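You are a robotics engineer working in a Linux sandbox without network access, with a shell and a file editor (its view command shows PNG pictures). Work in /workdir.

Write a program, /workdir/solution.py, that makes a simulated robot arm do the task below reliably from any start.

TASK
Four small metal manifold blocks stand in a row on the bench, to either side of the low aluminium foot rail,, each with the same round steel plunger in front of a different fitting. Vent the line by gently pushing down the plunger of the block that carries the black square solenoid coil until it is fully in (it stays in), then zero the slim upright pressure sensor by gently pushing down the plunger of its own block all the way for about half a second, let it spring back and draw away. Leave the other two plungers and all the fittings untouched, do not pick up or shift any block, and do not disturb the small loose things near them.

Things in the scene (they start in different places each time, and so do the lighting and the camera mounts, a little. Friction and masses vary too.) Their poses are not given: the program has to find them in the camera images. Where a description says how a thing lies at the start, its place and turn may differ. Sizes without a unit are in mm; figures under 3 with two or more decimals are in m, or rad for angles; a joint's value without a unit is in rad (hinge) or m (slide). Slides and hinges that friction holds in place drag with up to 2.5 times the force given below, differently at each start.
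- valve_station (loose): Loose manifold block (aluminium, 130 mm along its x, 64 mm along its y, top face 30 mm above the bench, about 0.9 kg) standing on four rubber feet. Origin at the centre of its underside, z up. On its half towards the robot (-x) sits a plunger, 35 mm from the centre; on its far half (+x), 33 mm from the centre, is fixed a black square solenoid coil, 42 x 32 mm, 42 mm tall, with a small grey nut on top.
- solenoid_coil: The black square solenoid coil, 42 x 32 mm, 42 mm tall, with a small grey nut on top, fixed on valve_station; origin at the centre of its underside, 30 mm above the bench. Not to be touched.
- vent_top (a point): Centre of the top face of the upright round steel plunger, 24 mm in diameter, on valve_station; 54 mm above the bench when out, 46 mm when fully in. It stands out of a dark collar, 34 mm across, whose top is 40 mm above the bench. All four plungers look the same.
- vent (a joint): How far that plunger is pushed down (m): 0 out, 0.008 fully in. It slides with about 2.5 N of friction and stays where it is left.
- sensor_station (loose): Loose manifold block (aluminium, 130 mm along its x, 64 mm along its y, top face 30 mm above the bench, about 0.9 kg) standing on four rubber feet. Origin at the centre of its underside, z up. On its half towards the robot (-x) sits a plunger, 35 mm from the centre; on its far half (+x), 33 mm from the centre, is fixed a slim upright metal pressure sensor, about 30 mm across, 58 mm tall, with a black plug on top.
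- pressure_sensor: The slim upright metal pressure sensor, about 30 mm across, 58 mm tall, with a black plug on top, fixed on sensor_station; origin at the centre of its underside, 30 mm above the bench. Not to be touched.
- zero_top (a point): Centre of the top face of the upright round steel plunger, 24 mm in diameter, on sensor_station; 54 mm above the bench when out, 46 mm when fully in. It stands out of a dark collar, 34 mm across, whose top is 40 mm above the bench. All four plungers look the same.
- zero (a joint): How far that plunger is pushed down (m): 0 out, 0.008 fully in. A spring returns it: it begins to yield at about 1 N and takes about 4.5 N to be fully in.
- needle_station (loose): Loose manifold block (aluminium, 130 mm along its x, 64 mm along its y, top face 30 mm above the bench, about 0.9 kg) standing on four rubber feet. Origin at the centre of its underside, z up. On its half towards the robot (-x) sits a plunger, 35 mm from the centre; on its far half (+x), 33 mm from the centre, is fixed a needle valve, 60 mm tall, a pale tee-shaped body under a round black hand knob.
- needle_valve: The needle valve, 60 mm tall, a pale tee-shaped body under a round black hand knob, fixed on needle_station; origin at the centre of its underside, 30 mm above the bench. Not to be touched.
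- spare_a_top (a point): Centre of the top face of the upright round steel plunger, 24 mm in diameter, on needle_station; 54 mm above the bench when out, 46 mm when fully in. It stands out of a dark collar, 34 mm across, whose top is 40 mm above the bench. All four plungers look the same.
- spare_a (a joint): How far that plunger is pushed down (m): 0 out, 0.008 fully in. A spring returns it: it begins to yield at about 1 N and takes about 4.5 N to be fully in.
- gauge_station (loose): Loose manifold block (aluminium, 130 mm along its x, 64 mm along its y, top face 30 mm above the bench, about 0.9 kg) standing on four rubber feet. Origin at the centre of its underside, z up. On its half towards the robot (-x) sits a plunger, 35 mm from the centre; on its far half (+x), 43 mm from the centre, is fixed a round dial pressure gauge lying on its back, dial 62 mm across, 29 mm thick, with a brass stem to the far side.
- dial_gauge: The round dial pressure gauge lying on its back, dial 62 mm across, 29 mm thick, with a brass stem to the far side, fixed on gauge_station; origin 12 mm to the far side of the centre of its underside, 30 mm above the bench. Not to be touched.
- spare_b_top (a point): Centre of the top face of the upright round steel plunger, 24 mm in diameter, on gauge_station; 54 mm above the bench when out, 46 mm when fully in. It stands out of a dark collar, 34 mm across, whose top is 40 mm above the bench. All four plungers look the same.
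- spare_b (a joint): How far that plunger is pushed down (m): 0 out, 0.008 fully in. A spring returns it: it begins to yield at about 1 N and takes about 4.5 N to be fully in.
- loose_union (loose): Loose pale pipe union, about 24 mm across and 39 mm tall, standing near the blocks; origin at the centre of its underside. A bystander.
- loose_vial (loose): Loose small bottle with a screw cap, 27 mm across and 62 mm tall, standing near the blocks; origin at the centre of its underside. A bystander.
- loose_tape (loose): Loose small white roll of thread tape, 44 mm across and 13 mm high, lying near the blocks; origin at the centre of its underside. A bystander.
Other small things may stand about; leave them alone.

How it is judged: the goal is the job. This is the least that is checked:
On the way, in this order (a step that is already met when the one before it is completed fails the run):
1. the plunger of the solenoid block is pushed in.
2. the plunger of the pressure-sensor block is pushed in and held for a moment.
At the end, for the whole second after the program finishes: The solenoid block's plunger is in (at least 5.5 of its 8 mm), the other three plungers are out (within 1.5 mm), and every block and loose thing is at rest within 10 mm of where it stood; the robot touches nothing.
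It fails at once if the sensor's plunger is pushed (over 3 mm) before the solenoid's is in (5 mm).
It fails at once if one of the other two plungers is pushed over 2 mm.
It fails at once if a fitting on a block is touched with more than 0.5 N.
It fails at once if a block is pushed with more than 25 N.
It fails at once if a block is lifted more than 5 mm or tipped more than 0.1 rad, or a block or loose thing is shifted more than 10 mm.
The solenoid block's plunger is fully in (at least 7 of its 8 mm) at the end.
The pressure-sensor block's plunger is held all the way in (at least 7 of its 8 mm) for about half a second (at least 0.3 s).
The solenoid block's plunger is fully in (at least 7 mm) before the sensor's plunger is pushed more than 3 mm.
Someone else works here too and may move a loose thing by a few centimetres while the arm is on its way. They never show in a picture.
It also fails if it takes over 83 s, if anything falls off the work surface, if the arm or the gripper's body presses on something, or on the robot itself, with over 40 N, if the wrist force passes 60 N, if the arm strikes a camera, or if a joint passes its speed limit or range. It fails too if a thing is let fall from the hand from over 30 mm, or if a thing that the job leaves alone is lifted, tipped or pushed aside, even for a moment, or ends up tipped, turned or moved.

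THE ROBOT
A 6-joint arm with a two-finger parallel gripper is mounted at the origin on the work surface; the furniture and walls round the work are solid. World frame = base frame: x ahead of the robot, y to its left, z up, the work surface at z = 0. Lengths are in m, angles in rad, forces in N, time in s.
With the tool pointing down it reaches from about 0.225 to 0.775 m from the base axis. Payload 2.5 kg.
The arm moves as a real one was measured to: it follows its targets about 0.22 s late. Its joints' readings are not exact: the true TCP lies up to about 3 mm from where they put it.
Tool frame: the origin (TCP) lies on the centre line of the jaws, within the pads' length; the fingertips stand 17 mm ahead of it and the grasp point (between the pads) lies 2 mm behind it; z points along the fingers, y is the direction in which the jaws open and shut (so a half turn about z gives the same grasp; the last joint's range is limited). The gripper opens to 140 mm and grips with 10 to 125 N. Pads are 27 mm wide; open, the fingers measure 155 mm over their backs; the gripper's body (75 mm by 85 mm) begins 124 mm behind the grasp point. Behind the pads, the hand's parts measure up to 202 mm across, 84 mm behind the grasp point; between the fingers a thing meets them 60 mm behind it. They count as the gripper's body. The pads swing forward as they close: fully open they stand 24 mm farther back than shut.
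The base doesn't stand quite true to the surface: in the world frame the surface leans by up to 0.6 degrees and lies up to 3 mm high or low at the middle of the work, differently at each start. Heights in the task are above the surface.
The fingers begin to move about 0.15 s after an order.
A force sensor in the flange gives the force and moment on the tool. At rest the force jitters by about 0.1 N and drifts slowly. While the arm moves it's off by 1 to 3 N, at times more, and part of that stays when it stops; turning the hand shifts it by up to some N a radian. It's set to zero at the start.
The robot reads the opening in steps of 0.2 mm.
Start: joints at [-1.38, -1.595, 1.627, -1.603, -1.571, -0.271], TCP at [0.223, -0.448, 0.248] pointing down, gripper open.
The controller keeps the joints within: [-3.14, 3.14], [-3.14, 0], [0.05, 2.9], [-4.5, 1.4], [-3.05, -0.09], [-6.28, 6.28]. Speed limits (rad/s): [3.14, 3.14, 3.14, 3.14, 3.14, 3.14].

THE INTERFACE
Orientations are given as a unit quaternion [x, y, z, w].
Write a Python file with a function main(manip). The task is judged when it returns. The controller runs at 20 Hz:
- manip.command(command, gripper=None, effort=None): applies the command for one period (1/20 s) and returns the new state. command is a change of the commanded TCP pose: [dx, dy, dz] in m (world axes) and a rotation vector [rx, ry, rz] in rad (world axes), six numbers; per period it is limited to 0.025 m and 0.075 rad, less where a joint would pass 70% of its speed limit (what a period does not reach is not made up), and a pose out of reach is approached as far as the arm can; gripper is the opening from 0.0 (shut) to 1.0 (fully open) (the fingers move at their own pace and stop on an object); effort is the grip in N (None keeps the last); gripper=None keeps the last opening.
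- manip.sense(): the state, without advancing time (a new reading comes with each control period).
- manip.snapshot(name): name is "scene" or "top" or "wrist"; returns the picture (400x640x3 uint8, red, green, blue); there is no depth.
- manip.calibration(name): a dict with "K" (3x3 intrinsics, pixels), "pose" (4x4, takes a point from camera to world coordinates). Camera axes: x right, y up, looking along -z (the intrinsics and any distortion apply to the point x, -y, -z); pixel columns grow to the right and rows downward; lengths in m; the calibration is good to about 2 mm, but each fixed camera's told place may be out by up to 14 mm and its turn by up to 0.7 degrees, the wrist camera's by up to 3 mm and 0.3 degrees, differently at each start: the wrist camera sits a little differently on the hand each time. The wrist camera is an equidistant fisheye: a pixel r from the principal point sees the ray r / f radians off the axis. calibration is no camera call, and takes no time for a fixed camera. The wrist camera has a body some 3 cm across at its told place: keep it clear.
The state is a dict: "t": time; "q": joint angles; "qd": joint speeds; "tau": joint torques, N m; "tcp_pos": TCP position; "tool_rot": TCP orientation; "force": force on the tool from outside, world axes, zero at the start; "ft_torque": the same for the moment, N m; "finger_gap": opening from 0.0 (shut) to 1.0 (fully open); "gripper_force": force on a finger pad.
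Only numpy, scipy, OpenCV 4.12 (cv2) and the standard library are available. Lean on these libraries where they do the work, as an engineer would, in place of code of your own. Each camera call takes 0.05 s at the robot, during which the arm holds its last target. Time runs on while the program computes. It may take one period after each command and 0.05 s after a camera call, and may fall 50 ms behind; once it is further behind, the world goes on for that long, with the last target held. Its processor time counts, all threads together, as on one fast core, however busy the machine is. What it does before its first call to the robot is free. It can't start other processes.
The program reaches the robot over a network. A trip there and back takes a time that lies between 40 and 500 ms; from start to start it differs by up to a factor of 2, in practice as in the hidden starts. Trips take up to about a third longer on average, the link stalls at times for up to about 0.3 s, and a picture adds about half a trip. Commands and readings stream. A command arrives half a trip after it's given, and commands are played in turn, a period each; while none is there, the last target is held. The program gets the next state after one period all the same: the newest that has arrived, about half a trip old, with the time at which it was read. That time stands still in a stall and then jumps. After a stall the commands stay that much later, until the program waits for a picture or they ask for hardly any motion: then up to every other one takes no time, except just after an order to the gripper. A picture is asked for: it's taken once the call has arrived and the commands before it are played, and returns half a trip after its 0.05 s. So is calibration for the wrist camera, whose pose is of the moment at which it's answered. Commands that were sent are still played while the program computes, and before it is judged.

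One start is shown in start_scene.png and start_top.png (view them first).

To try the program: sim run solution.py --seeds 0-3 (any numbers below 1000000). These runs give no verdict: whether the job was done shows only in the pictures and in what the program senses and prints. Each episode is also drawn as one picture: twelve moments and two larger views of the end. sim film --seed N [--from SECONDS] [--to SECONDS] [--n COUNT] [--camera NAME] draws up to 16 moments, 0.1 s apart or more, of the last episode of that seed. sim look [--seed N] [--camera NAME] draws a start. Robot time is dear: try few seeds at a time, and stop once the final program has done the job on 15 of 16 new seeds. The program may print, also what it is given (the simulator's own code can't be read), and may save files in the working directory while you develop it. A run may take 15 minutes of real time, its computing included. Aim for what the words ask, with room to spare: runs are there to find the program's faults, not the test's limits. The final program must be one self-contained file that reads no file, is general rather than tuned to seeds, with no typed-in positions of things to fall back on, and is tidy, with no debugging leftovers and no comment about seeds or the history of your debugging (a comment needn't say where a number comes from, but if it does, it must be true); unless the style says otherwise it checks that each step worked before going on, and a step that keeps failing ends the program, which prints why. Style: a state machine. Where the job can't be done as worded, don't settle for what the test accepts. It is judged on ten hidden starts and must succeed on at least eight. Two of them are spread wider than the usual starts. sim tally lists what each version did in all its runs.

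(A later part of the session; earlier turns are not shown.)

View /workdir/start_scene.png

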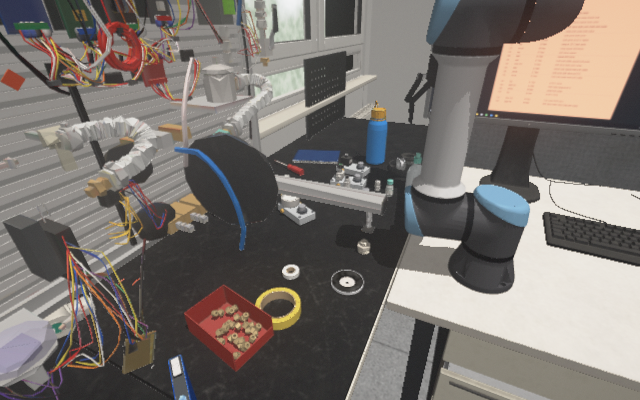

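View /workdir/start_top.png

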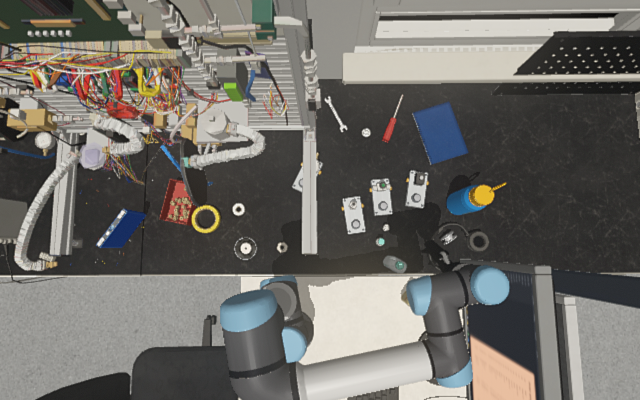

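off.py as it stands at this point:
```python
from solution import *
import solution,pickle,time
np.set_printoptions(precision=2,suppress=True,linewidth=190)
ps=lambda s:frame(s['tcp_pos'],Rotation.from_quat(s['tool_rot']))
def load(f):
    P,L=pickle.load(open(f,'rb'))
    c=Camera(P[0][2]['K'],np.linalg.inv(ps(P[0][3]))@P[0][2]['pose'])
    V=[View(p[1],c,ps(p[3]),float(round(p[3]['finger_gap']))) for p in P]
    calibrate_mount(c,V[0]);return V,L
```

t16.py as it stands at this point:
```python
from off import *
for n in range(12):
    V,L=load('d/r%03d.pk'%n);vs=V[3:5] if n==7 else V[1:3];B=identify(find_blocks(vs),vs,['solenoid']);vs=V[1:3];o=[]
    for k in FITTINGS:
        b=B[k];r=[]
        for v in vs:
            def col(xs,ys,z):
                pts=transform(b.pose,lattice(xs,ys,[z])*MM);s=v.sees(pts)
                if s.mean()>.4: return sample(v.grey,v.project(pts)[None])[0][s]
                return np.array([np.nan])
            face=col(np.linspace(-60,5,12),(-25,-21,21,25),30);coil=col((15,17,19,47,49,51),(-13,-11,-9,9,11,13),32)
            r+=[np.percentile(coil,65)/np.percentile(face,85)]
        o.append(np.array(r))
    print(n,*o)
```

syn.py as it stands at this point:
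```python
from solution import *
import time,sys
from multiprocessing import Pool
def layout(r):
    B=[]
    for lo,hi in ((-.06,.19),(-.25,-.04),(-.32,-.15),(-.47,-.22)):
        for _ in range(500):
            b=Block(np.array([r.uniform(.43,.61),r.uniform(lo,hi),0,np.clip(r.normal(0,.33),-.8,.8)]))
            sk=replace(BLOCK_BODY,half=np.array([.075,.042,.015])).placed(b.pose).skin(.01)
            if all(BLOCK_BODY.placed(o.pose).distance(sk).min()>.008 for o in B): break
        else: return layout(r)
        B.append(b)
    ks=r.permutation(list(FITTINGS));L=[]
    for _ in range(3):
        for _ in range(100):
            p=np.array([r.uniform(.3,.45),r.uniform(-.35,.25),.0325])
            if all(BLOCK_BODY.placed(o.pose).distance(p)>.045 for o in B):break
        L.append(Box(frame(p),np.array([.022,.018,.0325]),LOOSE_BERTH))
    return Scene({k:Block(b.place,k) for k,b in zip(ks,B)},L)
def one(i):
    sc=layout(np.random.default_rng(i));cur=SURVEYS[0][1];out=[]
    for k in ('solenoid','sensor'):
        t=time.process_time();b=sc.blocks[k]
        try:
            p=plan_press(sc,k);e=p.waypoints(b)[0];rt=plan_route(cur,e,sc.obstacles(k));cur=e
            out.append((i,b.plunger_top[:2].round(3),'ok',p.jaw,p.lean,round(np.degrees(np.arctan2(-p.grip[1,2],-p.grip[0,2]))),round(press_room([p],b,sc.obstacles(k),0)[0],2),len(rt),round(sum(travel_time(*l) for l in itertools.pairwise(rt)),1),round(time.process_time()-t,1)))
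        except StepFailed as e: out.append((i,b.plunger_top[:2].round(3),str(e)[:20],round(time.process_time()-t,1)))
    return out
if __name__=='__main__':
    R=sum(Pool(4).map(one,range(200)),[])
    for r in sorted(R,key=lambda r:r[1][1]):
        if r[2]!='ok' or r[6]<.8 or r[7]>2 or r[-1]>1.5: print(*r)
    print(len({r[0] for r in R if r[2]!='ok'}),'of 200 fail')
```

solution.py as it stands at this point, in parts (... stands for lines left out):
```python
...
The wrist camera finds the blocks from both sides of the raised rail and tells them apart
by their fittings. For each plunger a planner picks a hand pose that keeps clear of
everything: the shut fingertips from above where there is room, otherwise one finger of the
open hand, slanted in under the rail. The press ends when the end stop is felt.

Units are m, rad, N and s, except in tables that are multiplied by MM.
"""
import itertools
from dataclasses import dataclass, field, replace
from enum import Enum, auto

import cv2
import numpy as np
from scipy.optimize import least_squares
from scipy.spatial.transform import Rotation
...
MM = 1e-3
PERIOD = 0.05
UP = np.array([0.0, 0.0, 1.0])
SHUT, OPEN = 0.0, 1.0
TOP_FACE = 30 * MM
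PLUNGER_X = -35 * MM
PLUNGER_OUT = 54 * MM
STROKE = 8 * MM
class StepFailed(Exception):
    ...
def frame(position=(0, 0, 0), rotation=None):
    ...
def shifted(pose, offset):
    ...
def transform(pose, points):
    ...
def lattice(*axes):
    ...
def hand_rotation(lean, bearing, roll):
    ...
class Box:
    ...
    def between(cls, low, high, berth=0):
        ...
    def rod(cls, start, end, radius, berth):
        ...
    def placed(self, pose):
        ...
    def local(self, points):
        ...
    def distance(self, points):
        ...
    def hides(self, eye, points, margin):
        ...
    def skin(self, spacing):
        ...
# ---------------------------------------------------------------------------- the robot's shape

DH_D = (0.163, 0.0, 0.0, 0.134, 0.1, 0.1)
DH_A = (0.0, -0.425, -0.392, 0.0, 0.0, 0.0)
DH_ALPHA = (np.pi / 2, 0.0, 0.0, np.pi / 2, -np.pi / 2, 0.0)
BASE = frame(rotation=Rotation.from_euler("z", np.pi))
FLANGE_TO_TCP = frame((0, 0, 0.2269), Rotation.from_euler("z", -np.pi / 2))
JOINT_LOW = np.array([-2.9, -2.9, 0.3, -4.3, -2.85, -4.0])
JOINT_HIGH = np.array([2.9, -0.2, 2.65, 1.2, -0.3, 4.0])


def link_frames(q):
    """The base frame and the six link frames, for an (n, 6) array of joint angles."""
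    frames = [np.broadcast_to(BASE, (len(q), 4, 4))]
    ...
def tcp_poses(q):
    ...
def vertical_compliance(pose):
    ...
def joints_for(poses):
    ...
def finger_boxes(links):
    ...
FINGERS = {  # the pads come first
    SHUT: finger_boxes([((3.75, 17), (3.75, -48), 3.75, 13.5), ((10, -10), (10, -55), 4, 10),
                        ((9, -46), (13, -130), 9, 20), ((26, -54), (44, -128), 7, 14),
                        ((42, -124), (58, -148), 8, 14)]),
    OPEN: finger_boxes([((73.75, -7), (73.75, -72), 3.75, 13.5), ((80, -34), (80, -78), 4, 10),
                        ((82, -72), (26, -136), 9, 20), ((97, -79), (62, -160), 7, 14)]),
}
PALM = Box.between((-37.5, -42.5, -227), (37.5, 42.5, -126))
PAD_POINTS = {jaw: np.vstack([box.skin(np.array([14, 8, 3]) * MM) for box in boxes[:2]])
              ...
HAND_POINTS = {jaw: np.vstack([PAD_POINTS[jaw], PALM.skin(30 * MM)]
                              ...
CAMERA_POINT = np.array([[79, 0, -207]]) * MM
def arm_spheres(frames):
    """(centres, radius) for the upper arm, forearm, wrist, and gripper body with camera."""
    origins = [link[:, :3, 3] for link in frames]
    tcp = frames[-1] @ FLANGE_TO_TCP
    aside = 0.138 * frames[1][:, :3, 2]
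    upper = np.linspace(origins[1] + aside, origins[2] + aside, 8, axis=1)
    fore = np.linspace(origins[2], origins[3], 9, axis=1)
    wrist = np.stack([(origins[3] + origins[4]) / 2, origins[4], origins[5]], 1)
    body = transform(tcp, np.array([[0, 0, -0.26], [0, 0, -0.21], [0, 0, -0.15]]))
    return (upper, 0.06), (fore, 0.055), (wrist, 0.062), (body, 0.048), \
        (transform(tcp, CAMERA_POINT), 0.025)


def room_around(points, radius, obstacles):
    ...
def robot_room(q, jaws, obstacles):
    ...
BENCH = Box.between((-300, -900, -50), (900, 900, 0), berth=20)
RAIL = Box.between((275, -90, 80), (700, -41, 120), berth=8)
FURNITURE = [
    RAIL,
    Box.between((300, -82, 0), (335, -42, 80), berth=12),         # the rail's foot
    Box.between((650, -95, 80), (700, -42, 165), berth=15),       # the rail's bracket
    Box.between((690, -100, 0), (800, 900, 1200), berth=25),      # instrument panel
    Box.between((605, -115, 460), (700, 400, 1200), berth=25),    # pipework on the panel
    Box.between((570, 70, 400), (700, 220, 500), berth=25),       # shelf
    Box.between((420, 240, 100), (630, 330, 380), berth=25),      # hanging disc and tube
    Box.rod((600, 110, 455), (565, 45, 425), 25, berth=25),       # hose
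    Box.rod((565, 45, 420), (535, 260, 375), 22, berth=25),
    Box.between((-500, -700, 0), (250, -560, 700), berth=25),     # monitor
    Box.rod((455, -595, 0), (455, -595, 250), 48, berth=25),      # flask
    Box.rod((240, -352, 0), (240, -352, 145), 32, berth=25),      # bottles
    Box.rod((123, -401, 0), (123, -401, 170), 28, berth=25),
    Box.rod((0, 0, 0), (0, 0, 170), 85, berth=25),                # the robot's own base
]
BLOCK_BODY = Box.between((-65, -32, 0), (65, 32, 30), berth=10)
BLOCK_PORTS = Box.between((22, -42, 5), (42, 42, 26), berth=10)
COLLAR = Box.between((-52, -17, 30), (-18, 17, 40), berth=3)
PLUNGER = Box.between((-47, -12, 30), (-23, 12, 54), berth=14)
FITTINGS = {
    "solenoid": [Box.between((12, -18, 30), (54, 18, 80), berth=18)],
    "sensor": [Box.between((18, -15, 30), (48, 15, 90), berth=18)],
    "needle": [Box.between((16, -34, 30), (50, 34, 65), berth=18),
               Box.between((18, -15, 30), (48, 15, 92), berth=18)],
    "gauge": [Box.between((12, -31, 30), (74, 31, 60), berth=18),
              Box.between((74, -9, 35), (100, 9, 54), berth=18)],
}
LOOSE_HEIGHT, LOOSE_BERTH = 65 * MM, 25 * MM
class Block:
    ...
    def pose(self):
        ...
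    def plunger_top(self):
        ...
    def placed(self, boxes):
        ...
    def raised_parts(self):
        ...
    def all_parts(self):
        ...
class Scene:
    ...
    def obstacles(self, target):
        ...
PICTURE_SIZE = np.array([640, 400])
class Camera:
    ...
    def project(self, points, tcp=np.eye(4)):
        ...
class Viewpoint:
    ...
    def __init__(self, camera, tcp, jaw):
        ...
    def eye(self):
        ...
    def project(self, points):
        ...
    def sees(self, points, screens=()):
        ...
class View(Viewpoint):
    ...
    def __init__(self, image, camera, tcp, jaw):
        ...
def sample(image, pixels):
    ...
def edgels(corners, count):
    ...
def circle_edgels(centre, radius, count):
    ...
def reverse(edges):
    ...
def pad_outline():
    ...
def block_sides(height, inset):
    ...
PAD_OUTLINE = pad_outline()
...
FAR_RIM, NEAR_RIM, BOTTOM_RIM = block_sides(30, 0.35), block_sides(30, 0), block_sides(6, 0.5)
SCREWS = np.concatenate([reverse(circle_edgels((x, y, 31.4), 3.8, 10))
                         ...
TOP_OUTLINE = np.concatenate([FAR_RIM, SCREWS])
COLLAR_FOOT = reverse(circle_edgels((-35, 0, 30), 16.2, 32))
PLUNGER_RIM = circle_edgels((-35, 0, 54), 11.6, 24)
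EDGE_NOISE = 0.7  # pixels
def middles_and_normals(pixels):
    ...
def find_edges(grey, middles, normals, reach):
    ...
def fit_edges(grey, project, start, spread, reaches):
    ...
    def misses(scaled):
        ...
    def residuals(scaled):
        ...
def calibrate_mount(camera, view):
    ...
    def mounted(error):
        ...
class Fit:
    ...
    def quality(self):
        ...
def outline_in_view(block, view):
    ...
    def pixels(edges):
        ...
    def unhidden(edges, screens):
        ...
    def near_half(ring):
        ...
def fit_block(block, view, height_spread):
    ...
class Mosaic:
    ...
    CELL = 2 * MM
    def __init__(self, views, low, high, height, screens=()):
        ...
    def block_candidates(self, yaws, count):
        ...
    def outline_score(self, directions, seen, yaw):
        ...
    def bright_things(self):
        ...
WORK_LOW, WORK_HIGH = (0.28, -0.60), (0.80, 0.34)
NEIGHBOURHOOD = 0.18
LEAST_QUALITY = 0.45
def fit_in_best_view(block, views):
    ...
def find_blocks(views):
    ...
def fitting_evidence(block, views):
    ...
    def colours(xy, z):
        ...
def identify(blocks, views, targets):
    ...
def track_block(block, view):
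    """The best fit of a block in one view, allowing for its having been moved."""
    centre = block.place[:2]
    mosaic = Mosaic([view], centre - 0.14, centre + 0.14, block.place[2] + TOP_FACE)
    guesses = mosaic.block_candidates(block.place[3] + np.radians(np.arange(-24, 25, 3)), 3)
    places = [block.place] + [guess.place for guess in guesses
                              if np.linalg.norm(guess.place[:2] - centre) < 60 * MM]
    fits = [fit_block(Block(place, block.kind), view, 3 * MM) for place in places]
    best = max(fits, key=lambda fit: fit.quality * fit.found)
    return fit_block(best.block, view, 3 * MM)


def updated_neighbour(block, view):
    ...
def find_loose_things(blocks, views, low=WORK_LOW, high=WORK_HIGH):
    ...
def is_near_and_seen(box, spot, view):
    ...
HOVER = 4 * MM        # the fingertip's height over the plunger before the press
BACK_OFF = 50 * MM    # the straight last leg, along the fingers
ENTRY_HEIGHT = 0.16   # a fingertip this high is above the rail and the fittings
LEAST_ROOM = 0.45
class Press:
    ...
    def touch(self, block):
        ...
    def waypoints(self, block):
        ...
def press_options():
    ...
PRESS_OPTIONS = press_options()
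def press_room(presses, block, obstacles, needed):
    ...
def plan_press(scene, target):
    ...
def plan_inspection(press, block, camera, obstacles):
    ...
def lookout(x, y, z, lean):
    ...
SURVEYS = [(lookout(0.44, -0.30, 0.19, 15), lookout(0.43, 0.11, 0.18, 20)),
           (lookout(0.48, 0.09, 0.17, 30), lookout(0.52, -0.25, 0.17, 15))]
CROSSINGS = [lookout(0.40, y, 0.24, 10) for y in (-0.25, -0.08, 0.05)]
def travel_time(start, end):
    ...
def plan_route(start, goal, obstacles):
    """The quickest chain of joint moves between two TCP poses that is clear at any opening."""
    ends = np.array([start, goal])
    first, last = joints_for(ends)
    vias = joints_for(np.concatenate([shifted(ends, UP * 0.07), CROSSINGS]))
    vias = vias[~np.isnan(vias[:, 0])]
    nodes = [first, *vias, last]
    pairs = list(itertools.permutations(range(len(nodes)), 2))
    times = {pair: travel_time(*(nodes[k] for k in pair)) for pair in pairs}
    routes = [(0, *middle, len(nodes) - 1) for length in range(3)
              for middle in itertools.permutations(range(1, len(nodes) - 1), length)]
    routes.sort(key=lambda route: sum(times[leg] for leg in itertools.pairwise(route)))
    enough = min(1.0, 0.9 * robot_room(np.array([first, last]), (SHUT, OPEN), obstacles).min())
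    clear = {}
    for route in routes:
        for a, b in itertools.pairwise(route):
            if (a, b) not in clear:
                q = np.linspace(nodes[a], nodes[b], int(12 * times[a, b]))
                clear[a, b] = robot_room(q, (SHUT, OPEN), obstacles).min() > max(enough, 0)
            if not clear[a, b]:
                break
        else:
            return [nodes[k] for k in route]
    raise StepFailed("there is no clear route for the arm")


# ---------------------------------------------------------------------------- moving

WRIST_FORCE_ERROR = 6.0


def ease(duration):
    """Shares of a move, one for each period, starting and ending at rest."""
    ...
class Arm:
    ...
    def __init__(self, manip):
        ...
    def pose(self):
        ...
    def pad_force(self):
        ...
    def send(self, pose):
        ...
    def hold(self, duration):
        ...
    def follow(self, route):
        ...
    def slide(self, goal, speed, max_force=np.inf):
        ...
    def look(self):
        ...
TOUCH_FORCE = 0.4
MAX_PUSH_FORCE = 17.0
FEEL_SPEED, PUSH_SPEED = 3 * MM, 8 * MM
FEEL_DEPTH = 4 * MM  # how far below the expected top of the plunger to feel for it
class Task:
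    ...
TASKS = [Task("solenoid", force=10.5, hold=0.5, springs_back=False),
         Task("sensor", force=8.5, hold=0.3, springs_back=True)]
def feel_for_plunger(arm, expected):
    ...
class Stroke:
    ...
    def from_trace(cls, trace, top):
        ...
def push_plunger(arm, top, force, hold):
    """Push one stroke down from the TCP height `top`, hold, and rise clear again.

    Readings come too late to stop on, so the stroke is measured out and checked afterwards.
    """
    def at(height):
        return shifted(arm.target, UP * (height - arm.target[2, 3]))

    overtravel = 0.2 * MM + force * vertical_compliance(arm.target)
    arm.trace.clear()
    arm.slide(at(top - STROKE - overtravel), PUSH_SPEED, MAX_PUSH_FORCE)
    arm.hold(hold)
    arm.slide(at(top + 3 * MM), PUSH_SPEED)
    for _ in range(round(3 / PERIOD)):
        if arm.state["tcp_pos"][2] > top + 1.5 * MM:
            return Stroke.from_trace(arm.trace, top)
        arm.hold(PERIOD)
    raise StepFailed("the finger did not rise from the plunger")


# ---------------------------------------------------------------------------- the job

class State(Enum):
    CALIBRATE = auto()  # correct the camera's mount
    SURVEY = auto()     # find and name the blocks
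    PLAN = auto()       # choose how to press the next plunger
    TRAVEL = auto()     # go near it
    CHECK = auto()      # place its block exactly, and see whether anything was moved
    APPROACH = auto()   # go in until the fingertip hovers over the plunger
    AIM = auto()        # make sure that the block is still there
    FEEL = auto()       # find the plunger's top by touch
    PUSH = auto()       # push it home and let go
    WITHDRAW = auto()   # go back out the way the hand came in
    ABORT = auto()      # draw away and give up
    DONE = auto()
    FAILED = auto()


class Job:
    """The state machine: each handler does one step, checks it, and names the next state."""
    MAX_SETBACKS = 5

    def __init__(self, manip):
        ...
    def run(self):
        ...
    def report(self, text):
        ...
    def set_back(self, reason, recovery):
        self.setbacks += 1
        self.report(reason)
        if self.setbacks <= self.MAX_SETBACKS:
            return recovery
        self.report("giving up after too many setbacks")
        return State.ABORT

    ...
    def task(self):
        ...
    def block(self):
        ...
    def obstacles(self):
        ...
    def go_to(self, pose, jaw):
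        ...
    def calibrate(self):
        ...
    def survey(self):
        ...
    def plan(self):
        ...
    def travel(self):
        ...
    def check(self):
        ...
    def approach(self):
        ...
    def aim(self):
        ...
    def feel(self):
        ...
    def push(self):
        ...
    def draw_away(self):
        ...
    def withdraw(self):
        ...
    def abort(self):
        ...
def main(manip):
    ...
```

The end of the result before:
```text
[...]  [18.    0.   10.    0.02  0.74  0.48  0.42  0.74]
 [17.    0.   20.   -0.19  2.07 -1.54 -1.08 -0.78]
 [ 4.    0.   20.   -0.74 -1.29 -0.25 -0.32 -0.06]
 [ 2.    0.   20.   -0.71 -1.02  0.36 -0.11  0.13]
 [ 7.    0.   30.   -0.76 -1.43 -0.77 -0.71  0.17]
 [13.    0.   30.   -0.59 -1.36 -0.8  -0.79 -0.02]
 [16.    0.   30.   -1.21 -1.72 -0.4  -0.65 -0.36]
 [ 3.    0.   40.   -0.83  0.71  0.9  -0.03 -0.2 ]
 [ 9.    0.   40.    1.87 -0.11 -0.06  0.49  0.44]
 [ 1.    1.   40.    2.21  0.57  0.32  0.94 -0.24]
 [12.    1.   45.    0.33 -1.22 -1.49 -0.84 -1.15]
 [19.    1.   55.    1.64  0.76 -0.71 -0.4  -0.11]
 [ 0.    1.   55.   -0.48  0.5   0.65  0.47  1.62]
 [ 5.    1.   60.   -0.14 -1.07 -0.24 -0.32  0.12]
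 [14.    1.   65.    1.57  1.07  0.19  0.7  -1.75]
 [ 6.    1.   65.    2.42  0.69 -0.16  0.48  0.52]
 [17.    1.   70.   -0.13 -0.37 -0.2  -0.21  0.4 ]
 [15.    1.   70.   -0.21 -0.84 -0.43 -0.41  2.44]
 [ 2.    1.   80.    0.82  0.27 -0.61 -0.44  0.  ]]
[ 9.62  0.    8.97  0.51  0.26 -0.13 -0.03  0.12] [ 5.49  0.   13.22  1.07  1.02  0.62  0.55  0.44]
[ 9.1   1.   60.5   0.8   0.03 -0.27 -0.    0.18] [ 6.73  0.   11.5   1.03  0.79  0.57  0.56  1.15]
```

```bash
cd /workdir; sed -i 's/view, 3 \* MM)/view, 2 * MM)/' solution.py; cat > t19.py <<'E'
from off import *
def binding(p,sc,k):
    b=sc.blocks[k];O=sc.obstacles(k);r=[(round(float(press_room([p],b,[o],-9)[0]),2),(o.pose[:3,3]*1e3).round().tolist(),o.berth) for o in O];return sorted(r)[:3]
if __name__=='__main__':
  out=[]
  for n,k in((5,'solenoid'),(14,'sensor'),(15,'sensor'),(2,'solenoid'),(19,'sensor'),(17,'sensor')):
    V,L=load('d/r%03d.pk'%n);vs=V[1:3];B=identify(find_blocks(vs),vs,['solenoid','sensor']);sc=Scene(B,find_loose_things(B,vs))
    p=plan_press(sc,k);print(n,p.lean,round(np.degrees(np.arctan2(-p.grip[1,2],-p.grip[0,2]))),B[k].plunger_top*1e3,binding(p,sc,k))
    v=V[3 if k=='solenoid' else 5];top=B[k].plunger_top;lo=find_loose_things(B,[v],top[:2]-.18,top[:2]+.18);im=v.colour[...,::-1].astype('u1').copy()
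    for bs,c in((lo,(0,0,255)),(sc.loose,(0,255,0))):
      for o in bs: cv2.polylines(im,[v.project(transform(o.pose,np.array([[1,1,-1],[1,-1,-1],[-1,-1,-1],[-1,1,-1]])*o.half)).astype('i4')],1,c)
    out.append(im)
  cv2.imwrite('m.png',np.vstack([np.hstack(out[:3]),np.hstack(out[3:])]))
E
python3 t19.py
sed -i 's/r.uniform(.43,.61)/r.uniform(.39,.68)/; s/r.normal(0,.33),-.8,.8/r.normal(0,.42),-.85,.85/; s/(-.25,-.04)/(-.16,-.04)/; s/if r\[2\]!=.ok. or r\[6\]<.8 or r\[7\]>2 or r\[-1\]>1.5/if r[2]!="ok" or r[6]<.6/; s/range(200))/range(300))/; s/of 200/of 300/' syn.py; OMP_NUM_THREADS=1 python3 syn.py
```

View /workdir/m.png

```text
5 60 -105 [514.37 -81.17  52.73] [(0.55, [539.0, -175.0, 58.0], 0.018000000000000002), (0.57, [539.0, -175.0, 45.0], 0.018000000000000002), (0.65, [488.0, -66.0, 99.0], 0.008)]
14 60 -90 [553.62 -72.65  54.85] [(0.84, [488.0, -66.0, 101.0], 0.008), (0.87, [537.0, -180.0, 43.0], 0.014), (0.95, [605.0, -184.0, 56.0], 0.018000000000000002)]
15 70 120 [496.92 -61.8   55.83] [(0.47, [-125.0, -630.0, 352.0], 0.025), (0.47, [0.0, 0.0, 87.0], 0.025), (0.47, [123.0, -401.0, 87.0], 0.025)]
2 80 -120 [634.56 -71.3   57.7 ] [(0.99, [675.0, -68.0, 126.0], 0.015), (1.13, [488.0, -66.0, 104.0], 0.008), (1.21, [745.0, 400.0, 604.0], 0.025)]
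19 55 -105 [625.15 -94.53  52.1 ] [(1.1, [675.0, -68.0, 121.0], 0.015), (1.15, [745.0, 400.0, 598.0], 0.025), (1.37, [619.0, -236.0, 54.0], 0.018000000000000002)]
17 60 -90 [442.82 -86.21  56.37] [(1.19, [504.0, -210.0, 46.0], 0.018000000000000002), (1.21, [488.0, -66.0, 102.0], 0.008), (1.6, [477.0, -93.0, 17.0], 0.01)]
176 [ 0.415 -0.424] there is no clear ro 0.4
137 [ 0.531 -0.235] there is no clear ro 0.8
84 [ 0.421 -0.069] no finger can reach  1.2
0 [ 0.36  -0.068] no finger can reach  0.9
91 [ 0.44  -0.057] ok 1.0 65 120 0.57 2 1.9 1.5
159 [ 0.439 -0.043] there is no clear ro 1.6
144 [ 0.585 -0.042] there is no clear ro 2.1
289 [ 0.6   -0.033] ok 1.0 60 150 0.58 2 2.1 1.6
6 of 300 fail
```

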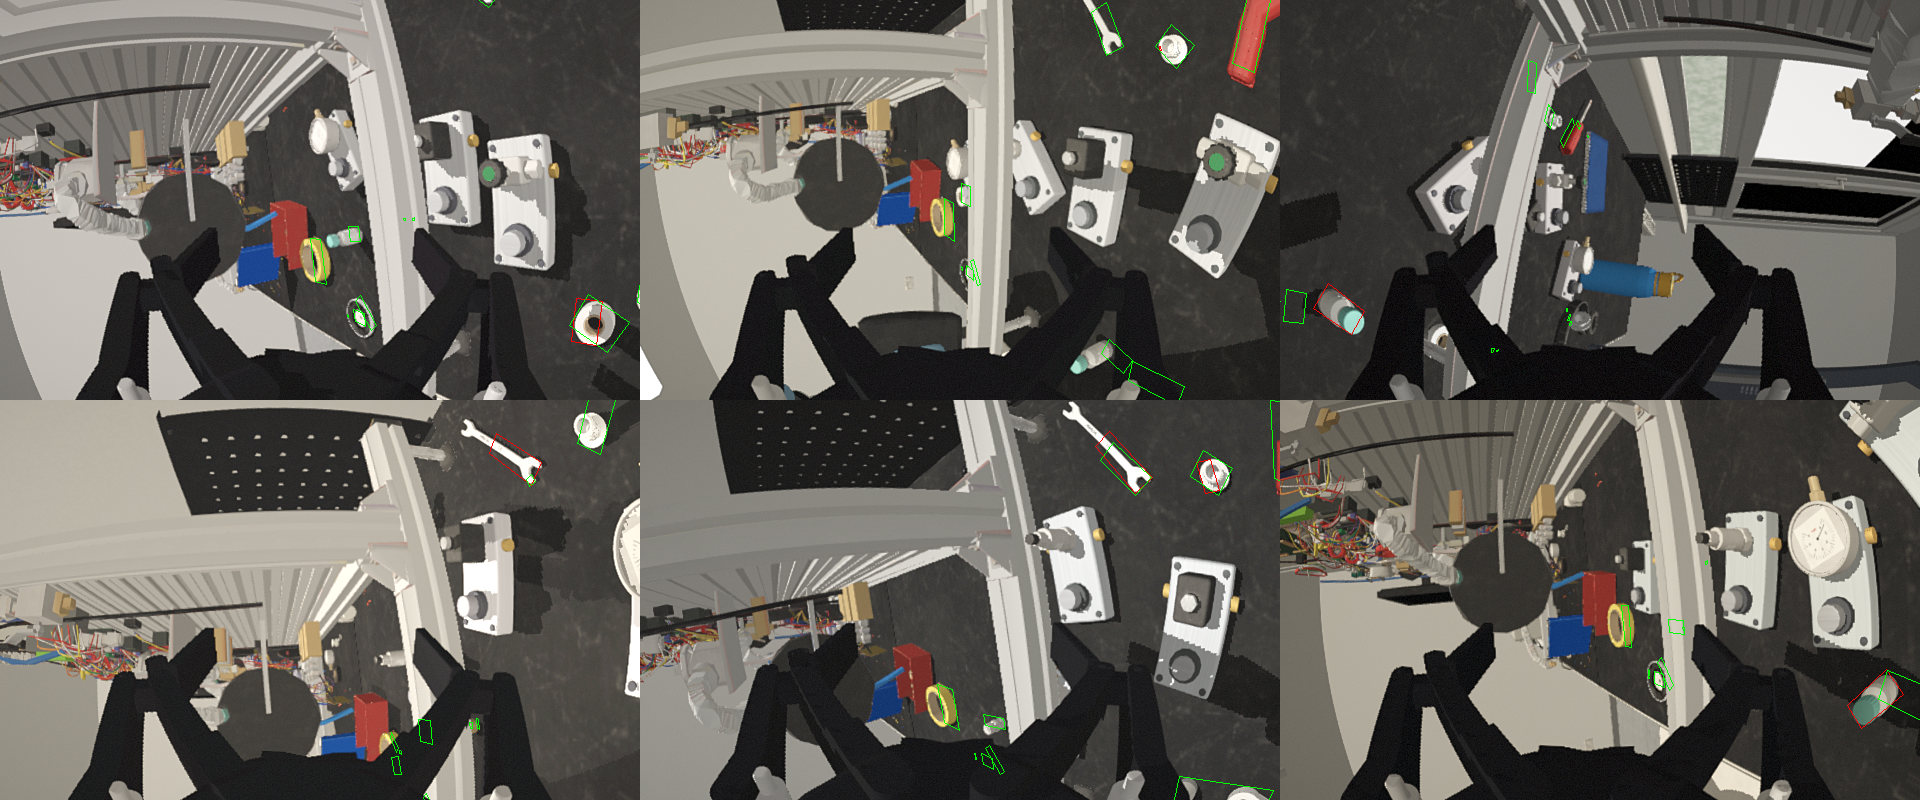

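```bash
cd /workdir; python3 - <<'E'
s=open('solution.py').read()
def rep(a,b):
    global s
    assert s.count(a)==1,a
    s=s.replace(a,b)
def cut(a,b,new):
    global s
    i=s.index(a);j=s.index(b,i);s=s[:i]+new+s[j:]
rep("origins[3], 9, axis=1)","origins[3], 13, axis=1)")
rep("np.stack([(origins[3] + origins[4]) / 2, origins[4], origins[5]], 1)","np.stack([origins[3], (origins[3] + origins[4]) / 2, origins[4], origins[5]], 1)")
rep('''    return (upper, 0.06), (fore, 0.055), (wrist, 0.062), (body, 0.048), \\
        (transform(tcp, CAMERA_POINT), 0.025)''','''    camera = transform(tcp, CAMERA_POINT)
    return (upper, 0.06), (fore, 0.046), (wrist, 0.062), (body, 0.048), (camera, 0.025)''')
cut("    vias = joints_for(np.conc","# ---------------------------------------------------------------------------- moving",'''    vias = joints_for(np.concatenate([shifted(ends, (0, 0, 0.07)), shifted(ends, (-0.08, 0, 0.04)),
                                      CROSSINGS]))
    nodes = [first, *vias[~np.isnan(vias[:, 0])], last]

    @functools.cache
    def duration(a, b):
        return travel_time(nodes[a], nodes[b])

    @functools.cache
    def room(a, b):
        q = np.linspace(nodes[a], nodes[b], int(12 * duration(a, b)))
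        return robot_room(q, (SHUT, OPEN), obstacles).min()

    routes = [(0, *middle, len(nodes) - 1) for length in range(4)
              for middle in itertools.permutations(range(1, len(nodes) - 1), length)]
    routes.sort(key=lambda route: sum(duration(*leg) for leg in itertools.pairwise(route)))
    room_at_ends = robot_room(np.array([first, last]), (SHUT, OPEN), obstacles).min()
    for wanted in (1.0, LEAST_ROOM):
        needed = np.clip(0.9 * room_at_ends, 0, wanted)
        for route in routes:
            if all(room(*leg) > needed for leg in itertools.pairwise(route)):
                return [nodes[k] for k in route]
    raise StepFailed("there is no clear route for the arm")


''')
rep("import itertools\n","import functools\nimport itertools\n")
rep("    MAX_SETBACKS = 5\n","    MAX_SETBACKS = 5\n    LAST_RETRY = 74.0  # a later one could not be finished in the time allowed\n")
rep('''        if self.setbacks <= self.MAX_SETBACKS:
            return recovery
        self.report("giving up after too many setbacks")''','''        if self.setbacks <= self.MAX_SETBACKS and self.arm.state["t"] < self.LAST_RETRY:
            return recovery
        self.report("giving up: out of tries or time")''')
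open('solution.py','w').write(s)
E
sed -i 's/r\[6\]<.6/r[6]<.6 or r[-1]>2.5 or r[-2]>5/' syn.py;OMP_NUM_THREADS=1 python3 syn.py; sed -n '/^def plan_press/,$p' solution.py
```

```text
84 [ 0.421 -0.069] ok 1.0 70 105 0.56 2 2.0 1.2
0 [ 0.36  -0.068] no finger can reach  0.9
289 [ 0.6   -0.033] ok 1.0 60 150 0.58 2 2.1 1.4
1 of 300 fail
def plan_press(scene, target):
    """The press with the best balance of room and plainness."""
    block, obstacles = scene.blocks[target], scene.obstacles(target)
    best, best_merit = None, -np.inf
    for batch in itertools.batched(PRESS_OPTIONS, 100):
        needed = np.maximum(best_merit + np.array([press.cost for press in batch]), LEAST_ROOM)
        if needed[0] >= 1.2:
            break
        rooms = np.minimum(press_room(batch, block, obstacles, needed), 1.2)
        for press, room in zip(batch, rooms):
            if room > LEAST_ROOM and room - press.cost > best_merit:
                best, best_merit = press, room - press.cost
    if best is None:
        raise StepFailed(f"no finger can reach the {target} block's plunger without touching "
                         "the rail or something else")
    return best


def plan_inspection(press, block, camera, obstacles):
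    """Where to check the block from: the entry, or farther from the rail to see under it."""
    entry = press.waypoints(block)[0]
    aside = np.array([0, np.sign(entry[1, 3] - RAIL.pose[1, 3]), 0])
    back = -entry[:3, 2] * (1, 1, 0)
    offsets = [0 * UP] + [step * way for step in (0.06, 0.12) for way in (aside, back)]
    poses = np.array([shifted(entry, offset) for offset in offsets])
    best, best_merit = entry, -np.inf
    for offset, pose, q in zip(offsets, poses, joints_for(poses)):
        if offset.any() and (np.isnan(q[0]) or robot_room(q[None], (SHUT, OPEN), obstacles) < 1):
            continue
        shown = len(outline_in_view(block, Viewpoint(camera, pose, press.jaw))[0])
        merit = min(shown, 90) - 100 * np.linalg.norm(offset)
        if merit > best_merit:
            best, best_merit = pose, merit
    return best


def lookout(x, y, z, lean):
    """A TCP pose with the hand leaning back towards the robot and the camera on the far side."""
    return frame((x, y, z), hand_rotation(np.radians(lean), np.pi, 0))


SURVEYS = [(lookout(0.44, -0.30, 0.19, 15), lookout(0.43, 0.11, 0.18, 20)),
           (lookout(0.48, 0.09, 0.17, 30), lookout(0.52, -0.25, 0.17, 15))]
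CROSSINGS = [lookout(0.40, y, 0.24, 10) for y in (-0.25, -0.08, 0.05)]


def travel_time(start, end):
    """The time for a smooth move between two sets of joint angles."""
    tcp = tcp_poses(np.array([start, end]))
    turn = Rotation.from_matrix(tcp[1, :3, :3] @ tcp[0, :3, :3].T).magnitude()
    distance = np.linalg.norm(tcp[1, :3, 3] - tcp[0, :3, 3])
    return 0.4 + max(distance / 0.25, turn / 0.8, np.abs(end - start).max() / 0.9)


def plan_route(start, goal, obstacles):
    """The quickest chain of joint moves between two TCP poses that is clear at any opening."""
    ends = np.array([start, goal])
    first, last = joints_for(ends)
    vias = joints_for(np.concatenate([shifted(ends, (0, 0, 0.07)), shifted(ends, (-0.08, 0, 0.04)),
                                      CROSSINGS]))
    nodes = [first, *vias[~np.isnan(vias[:, 0])], last]

    @functools.cache
    def duration(a, b):
        return travel_time(nodes[a], nodes[b])

    @functools.cache
    def room(a, b):
        q = np.linspace(nodes[a], nodes[b], int(12 * duration(a, b)))
        return robot_room(q, (SHUT, OPEN), obstacles).min()

    routes = [(0, *middle, len(nodes) - 1) for length in range(4)
              for middle in itertools.permutations(range(1, len(nodes) - 1), length)]
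    routes.sort(key=lambda route: sum(duration(*leg) for leg in itertools.pairwise(route)))
    room_at_ends = robot_room(np.array([first, last]), (SHUT, OPEN), obstacles).min()
    for wanted in (1.0, LEAST_ROOM):
        needed = np.clip(0.9 * room_at_ends, 0, wanted)
        for route in routes:
            if all(room(*leg) > needed for leg in itertools.pairwise(route)):
                return [nodes[k] for k in route]
    raise StepFailed("there is no clear route for the arm")


# ---------------------------------------------------------------------------- moving

WRIST_FORCE_ERROR = 6.0


def ease(duration):
    """Shares of a move, one for each period, starting and ending at rest."""
    steps = int(np.ceil(duration / PERIOD))
    return (1 - np.cos(np.pi * np.arange(1, steps + 1) / steps)) / 2


class Arm:
    """Streams TCP targets and keeps track of the one that was last sent."""

    def __init__(self, manip):
        self.manip = manip
        self.state = manip.sense()
        self.target = self.pose
        self.jaw = OPEN
        self.trace = []  # time, TCP height and pad force of each reading
        told = manip.calibration("wrist")
        self.camera = Camera(np.array(told["K"]), np.linalg.inv(self.pose) @ told["pose"])

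    @property
    def pose(self):
        return frame(self.state["tcp_pos"], Rotation.from_quat(self.state["tool_rot"]))

    @property
    def pad_force(self):
        """The force on the two pads together."""
        return 2 * self.state["gripper_force"]

    def send(self, pose):
        turn = Rotation.from_matrix(pose[:3, :3] @ self.target[:3, :3].T).as_rotvec()
        step = np.r_[pose[:3, 3] - self.target[:3, 3], turn]
        self.state = self.manip.command(step, gripper=self.jaw)
        self.target = pose
        self.trace.append((self.state["t"], self.state["tcp_pos"][2], self.pad_force))

    def hold(self, duration):
        for _ in range(round(duration / PERIOD)):
            self.send(self.target)

    def follow(self, route):
        for start, end in itertools.pairwise(route):
            shares = ease(travel_time(start, end))[:, None]
            for pose in tcp_poses(start + shares * (end - start)):
                self.send(pose)

    def slide(self, goal, speed, max_force=np.inf):
        """Move in a straight line, keeping the hand's orientation."""
        start, way = self.target, goal[:3, 3] - self.target[:3, 3]
        wrist_force = self.state["force"]
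        for share in ease(0.2 + np.linalg.norm(way) / speed):
            self.send(shifted(start, share * way))
            wrist_change = np.linalg.norm(self.state["force"] - wrist_force)
            if max(self.pad_force, wrist_change - WRIST_FORCE_ERROR) > max_force:
                raise StepFailed("the hand met unexpected resistance")

    def look(self):
        """Let the arm come to rest and take a wrist picture."""
        self.hold(0.45)
        for _ in range(6):
            image = self.manip.snapshot("wrist")
            self.state = self.manip.sense()
            off = np.abs(self.pose - self.target).max()
            if off < 1 * MM and abs(self.state["finger_gap"] - self.jaw) < 0.02:
                return View(image, self.camera, self.pose, self.jaw)
            self.hold(0.2)
        raise StepFailed("the arm did not reach its target")


# ---------------------------------------------------------------------------- pressing

TOUCH_FORCE = 0.4
MAX_PUSH_FORCE = 17.0
FEEL_SPEED, PUSH_SPEED = 3 * MM, 8 * MM
FEEL_DEPTH = 4 * MM  # how far below the expected top of the plunger to feel for it


@dataclass
class Task:
    kind: str
    force: float  # to aim for against the end stop
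    hold: float
    springs_back: bool


TASKS = [Task("solenoid", force=10.5, hold=0.5, springs_back=False),
         Task("sensor", force=8.5, hold=0.3, springs_back=True)]


def feel_for_plunger(arm, expected):
    """Lower the fingertip until it touches; returns the TCP height at first touch."""
    arm.trace.clear()
    floor = expected - FEEL_DEPTH
    for _ in range(round(((HOVER + FEEL_DEPTH) / FEEL_SPEED + 2) / PERIOD)):
        arm.send(shifted(arm.target, -UP * min(FEEL_SPEED * PERIOD, arm.target[2, 3] - floor)))
        if arm.pad_force > TOUCH_FORCE:
            if len(arm.trace) < 2:
                raise StepFailed("the finger touched something above the plunger")
            (_, free, _), (_, touching, _) = arm.trace[-2:]
            return max((free + touching) / 2, free - 0.2 * MM)
    raise StepFailed("the finger did not meet the plunger")


@dataclass
class Stroke:
    """What was felt while a plunger was pushed down and let go."""
    depth: float
    peak_force: float
    met_stop: bool
    time_in: float
    followed_to: float  # the least depth at which the plunger still bore on the rising finger

    @classmethod
    def from_trace(cls, trace, top):
        times, heights, forces = np.array(trace).T
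        depths = top - heights
        deepest = depths.argmax()
        sliding = forces[:deepest][depths[:deepest] < STROKE - 1 * MM].max(initial=0)
        fully_in = times[depths > STROKE - 0.3 * MM]
        bearing = depths[deepest:][forces[deepest:] > TOUCH_FORCE]
        return cls(depth=depths[deepest], peak_force=forces.max(),
                   met_stop=len(fully_in) > 0 and forces.max() > sliding + 1.5,
                   time_in=np.ptp(fully_in) if len(fully_in) else 0.0,
                   followed_to=bearing.min(initial=STROKE))


def push_plunger(arm, top, force, hold):
    """Push one stroke down from the TCP height `top`, hold, and rise clear again.

    Readings come too late to stop on, so the stroke is measured out and checked afterwards.
    """
    def at(height):
        return shifted(arm.target, UP * (height - arm.target[2, 3]))

    overtravel = 0.2 * MM + force * vertical_compliance(arm.target)
    arm.trace.clear()
    arm.slide(at(top - STROKE - overtravel), PUSH_SPEED, MAX_PUSH_FORCE)
    arm.hold(hold)
    arm.slide(at(top + 3 * MM), PUSH_SPEED)
    for _ in range(round(3 / PERIOD)):
        if arm.state["tcp_pos"][2] > top + 1.5 * MM:
            return Stroke.from_trace(arm.trace, top)
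        arm.hold(PERIOD)
    raise StepFailed("the finger did not rise from the plunger")


# ---------------------------------------------------------------------------- the job

class State(Enum):
    CALIBRATE = auto()  # correct the camera's mount
    SURVEY = auto()     # find and name the blocks
    PLAN = auto()       # choose how to press the next plunger
    TRAVEL = auto()     # go near it
    CHECK = auto()      # place its block exactly, and see whether anything was moved
    APPROACH = auto()   # go in until the fingertip hovers over the plunger
    AIM = auto()        # make sure that the block is still there
    FEEL = auto()       # find the plunger's top by touch
    PUSH = auto()       # push it home and let go
    WITHDRAW = auto()   # go back out the way the hand came in
    ABORT = auto()      # draw away and give up
    DONE = auto()
    FAILED = auto()


class Job:
    """The state machine: each handler does one step, checks it, and names the next state."""
    MAX_SETBACKS = 5
    LAST_RETRY = 74.0  # a later one could not be finished in the time allowed

    def __init__(self, manip):
        self.arm = Arm(manip)
        self.tasks = list(TASKS)
        self.surveys = itertools.cycle(SURVEYS)
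        self.scene = None
        self.press = None
        self.way_out = []
        self.plunger_height = None
        self.setbacks = 0

    def run(self):
        steps = {  # state: its handler, and where to go on when the step fails
            State.CALIBRATE: (self.calibrate, State.CALIBRATE),
            State.SURVEY: (self.survey, State.SURVEY),
            State.PLAN: (self.plan, State.SURVEY),
            State.TRAVEL: (self.travel, State.SURVEY),
            State.CHECK: (self.check, State.SURVEY),
            State.APPROACH: (self.approach, State.WITHDRAW),
            State.AIM: (self.aim, State.WITHDRAW),
            State.FEEL: (self.feel, State.WITHDRAW),
            State.PUSH: (self.push, State.ABORT),
            State.WITHDRAW: (self.withdraw, State.ABORT),
            State.ABORT: (self.abort, State.FAILED),
        }
        state = State.CALIBRATE
        while state in steps:
            handler, recovery = steps[state]
            try:
                state = handler()
            except StepFailed as reason:
                state = self.set_back(f"{state.name} failed: {reason}", recovery)
        self.report("the job is done" if state is State.DONE else "the job is NOT done")

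    def report(self, text):
        print(f"{self.arm.state['t']:5.1f} s  {text}")

    def set_back(self, reason, recovery):
        self.setbacks += 1
        self.report(reason)
        if self.setbacks <= self.MAX_SETBACKS and self.arm.state["t"] < self.LAST_RETRY:
            return recovery
        self.report("giving up: out of tries or time")
        return State.ABORT

    @property
    def task(self):
        return self.tasks[0]

    @property
    def block(self):
        return self.scene.blocks[self.task.kind]

    def obstacles(self):
        return self.scene.obstacles(self.task.kind) if self.scene else [BENCH] + FURNITURE

    def go_to(self, pose, jaw):
        route = plan_route(self.arm.target, pose, self.obstacles())
        self.arm.jaw = jaw
        self.arm.follow(route)

    def calibrate(self):
        if self.setbacks:  # try the fingers against another background
            self.go_to(CROSSINGS[self.setbacks % len(CROSSINGS)], OPEN)
        calibrate_mount(self.arm.camera, self.arm.look())
        return State.SURVEY

    def survey(self):
        views = []
        for pose in next(self.surveys):
            self.go_to(pose, SHUT)
            views.append(self.arm.look())
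        blocks = identify(find_blocks(views), views, [task.kind for task in self.tasks])
        self.scene = Scene(blocks, find_loose_things(blocks, views))
        for kind, block in sorted(blocks.items()):
            self.report(f"{kind} block at x, y, z, yaw = {block.place.round(3)}")
        return State.PLAN

    def plan(self):
        self.press = plan_press(self.scene, self.task.kind)
        hand = "shut fingers" if self.press.jaw == SHUT else "one finger"
        self.report(f"pressing the {self.task.kind} block's plunger with {hand}, "
                    f"{self.press.lean} degrees from upright")
        return State.TRAVEL

    def travel(self):
        pose = plan_inspection(self.press, self.block, self.arm.camera, self.obstacles())
        self.go_to(pose, self.press.jaw)
        return State.CHECK

    def check(self):
        view, before = self.arm.look(), self.block
        fit = track_block(before, view)
        if fit.quality < LEAST_QUALITY:
            raise StepFailed("the block is not to be seen")
        evidence = fitting_evidence(fit.block, [view])
        if max(evidence.values()) > evidence[self.task.kind] + 0.9:
            raise StepFailed("the block seems to carry another fitting")
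        top = fit.block.plunger_top
        for kind, block in self.scene.blocks.items():
            if block is before:
                self.scene.blocks[kind] = fit.block
            elif np.linalg.norm(block.place[:3] - top) < NEIGHBOURHOOD:
                self.scene.blocks[kind] = updated_neighbour(block, view)
        self.scene.loose = [box for box in self.scene.loose if not is_near_and_seen(box, top, view)]
        self.scene.loose += find_loose_things(self.scene.blocks, [view],
                                              top[:2] - NEIGHBOURHOOD, top[:2] + NEIGHBOURHOOD)
        if np.linalg.norm(top - before.plunger_top) > 8 * MM:
            return self.set_back("the block has been moved", State.PLAN)
        needed = 0.8 * LEAST_ROOM
        if press_room([self.press], self.block, self.obstacles(), needed)[0] <= needed:
            return self.set_back("the way in is too tight", State.PLAN)
        return State.APPROACH

    def approach(self):
        entry, standoff, hover, _ = self.press.waypoints(self.block)
        if np.linalg.norm(entry - self.arm.target) > 10 * MM:
            self.go_to(entry, self.press.jaw)
        self.way_out = [entry]
        self.arm.slide(standoff, 0.10, max_force=1.0)
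        self.way_out = [standoff, entry]
        self.arm.slide(hover, 0.05, max_force=1.0)
        self.way_out = [hover, standoff, entry]
        return State.AIM

    def aim(self):
        fit = fit_block(self.block, self.arm.look(), height_spread=0.1 * MM)
        shift = np.linalg.norm(fit.block.plunger_top - self.block.plunger_top)
        if fit.quality < 0.8 * LEAST_QUALITY or shift > 3 * MM:
            raise StepFailed("the block is not where it was a moment ago")
        return State.FEEL

    def feel(self):
        self.plunger_height = feel_for_plunger(self.arm, self.press.touch(self.block)[2, 3])
        return State.PUSH

    def push(self):
        task = self.task
        stroke = push_plunger(self.arm, self.plunger_height, task.force, task.hold)
        self.report(f"pushed {stroke.depth / MM:.1f} mm with up to {stroke.peak_force:.1f} N, "
                    f"fully in for {stroke.time_in:.2f} s, "
                    f"followed the finger back to {stroke.followed_to / MM:.1f} mm")
        if not stroke.met_stop:
            self.tasks[0] = replace(task, force=task.force + 4)
            return self.set_back("the end stop was not felt", State.PUSH)
        if task.springs_back and stroke.time_in < 0.35:
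            return self.set_back("the plunger was not held for long enough", State.PUSH)
        if (stroke.followed_to < STROKE / 2) != task.springs_back:
            raise StepFailed("the plunger did not spring back" if task.springs_back
                             else "the plunger did not stay in")
        self.tasks.pop(0)
        return State.WITHDRAW

    def draw_away(self):
        while self.way_out:
            self.arm.slide(self.way_out.pop(0), 0.07)

    def withdraw(self):
        self.draw_away()
        if self.arm.pad_force > TOUCH_FORCE:
            raise StepFailed("the finger still touches something")
        return State.PLAN if self.tasks else State.DONE

    def abort(self):
        self.draw_away()
        return State.FAILED


def main(manip):
    Job(manip).run()
```

```bash
cd /workdir; sed -i 's/-2.85, -4.0\])/-2.85, -3.0])/; s/-0.3, 4.0\])/-0.3, 3.0])/' solution.py; cat > inj.py <<'E'
_sv=Job.survey; _am=Job.aim; N={'s':0,'a':0}
def _s(self):
    r=_sv(self); N['s']+=1
    if N['s']==1: raise StepFailed('injected')
    b=self.scene.blocks['solenoid']; self.scene.blocks['solenoid']=Block(b.place+[.025,-.022,0,.1],b.kind); return r
def _a(self):
    N['a']+=1
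    if N['a']==2:
        b=self.block; self.scene.blocks[b.kind]=Block(b.place+[-.015,.02,0,0],b.kind)
    return _am(self)
Job.survey=_s; Job.aim=_a
E
cat solution.py hook.py inj.py > dev.py; sim run dev.py --seeds 21,26 | grep -v -e 'block at'; sim film --seed 26 --n 2 --camera top
```

```text
seed 21: ran (59.14 s, 7.38 s of it while the program computed)
  peaks (forces smoothed over 0.04 s; joint_speed as a share of its limit): {'wrist_N': 12.89, 'joint_speed': 0.28}
  printed:
      7.0 s  SURVEY failed: injected
     13.5 s  pressing the solenoid block's plunger with shut fingers, 0 degrees from upright
     17.2 s  the block has been moved
     17.2 s  pressing the solenoid block's plunger with shut fingers, 0 degrees from upright
       dz 0.16 mm room 1.60 [ 0.461  -0.155   0.0576]
     27.7 s  pushed 8.3 mm with up to 11.8 N, fully in for 0.99 s, followed the finger back to 8.0 mm
     29.8 s  pressing the sensor block's plunger with one finger, 70 degrees from upright
     37.8 s  AIM failed: the block is not where it was a moment ago
     40.5 s  pressing the sensor block's plunger with one finger, 60 degrees from upright
     43.0 s  the block has been moved
     43.0 s  pressing the sensor block's plunger with one finger, 70 degrees from upright
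       dz -0.71 mm room 0.58 [ 0.4983 -0.0606  0.0563]
     54.8 s  pushed 8.6 mm with up to 7.8 N, fully in for 0.84 s, followed the finger back to 0.4 mm
     57.5 s  the job is done
    saved d/r020.pk
seed 26: ran (61.16 s, 6.47 s of it while the program computed)
  peaks (forces smoothed over 0.04 s; joint_speed as a share of its limit): {'wrist_N': 10.39, 'joint_speed': 0.26}
  printed:
      7.8 s  SURVEY failed: injected
     14.7 s  pressing the solenoid block's plunger with shut fingers, 30 degrees from upright
     19.1 s  the block has been moved
     19.1 s  pressing the solenoid block's plunger with one finger, 70 degrees from upright
       dz -0.24 mm room 1.30 [ 0.4816 -0.0859  0.053 ]
     32.3 s  pushed 8.4 mm with up to 10.0 N, fully in for 0.95 s, followed the finger back to 8.0 mm
     35.0 s  pressing the sensor block's plunger with shut fingers, 0 degrees from upright
     41.9 s  AIM failed: the block is not where it was a moment ago
     44.0 s  pressing the sensor block's plunger with shut fingers, 0 degrees from upright
     46.0 s  the block has been moved
     46.0 s  pressing the sensor block's plunger with shut fingers, 0 degrees from upright
       dz -0.26 mm room 1.60 [ 0.5256 -0.2953  0.0542]
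     57.2 s  pushed 8.2 mm with up to 9.1 N, fully in for 0.75 s, followed the finger back to 0.0 mm
     59.4 s  the job is done
    saved d/r021.pk
seed 21 drawn, picture: /workdir/pics/film_25_21.png
seed 26 drawn, picture: /workdir/pics/film_25_26.png
2 run
picture: /workdir/pics/part_0_26.png
```

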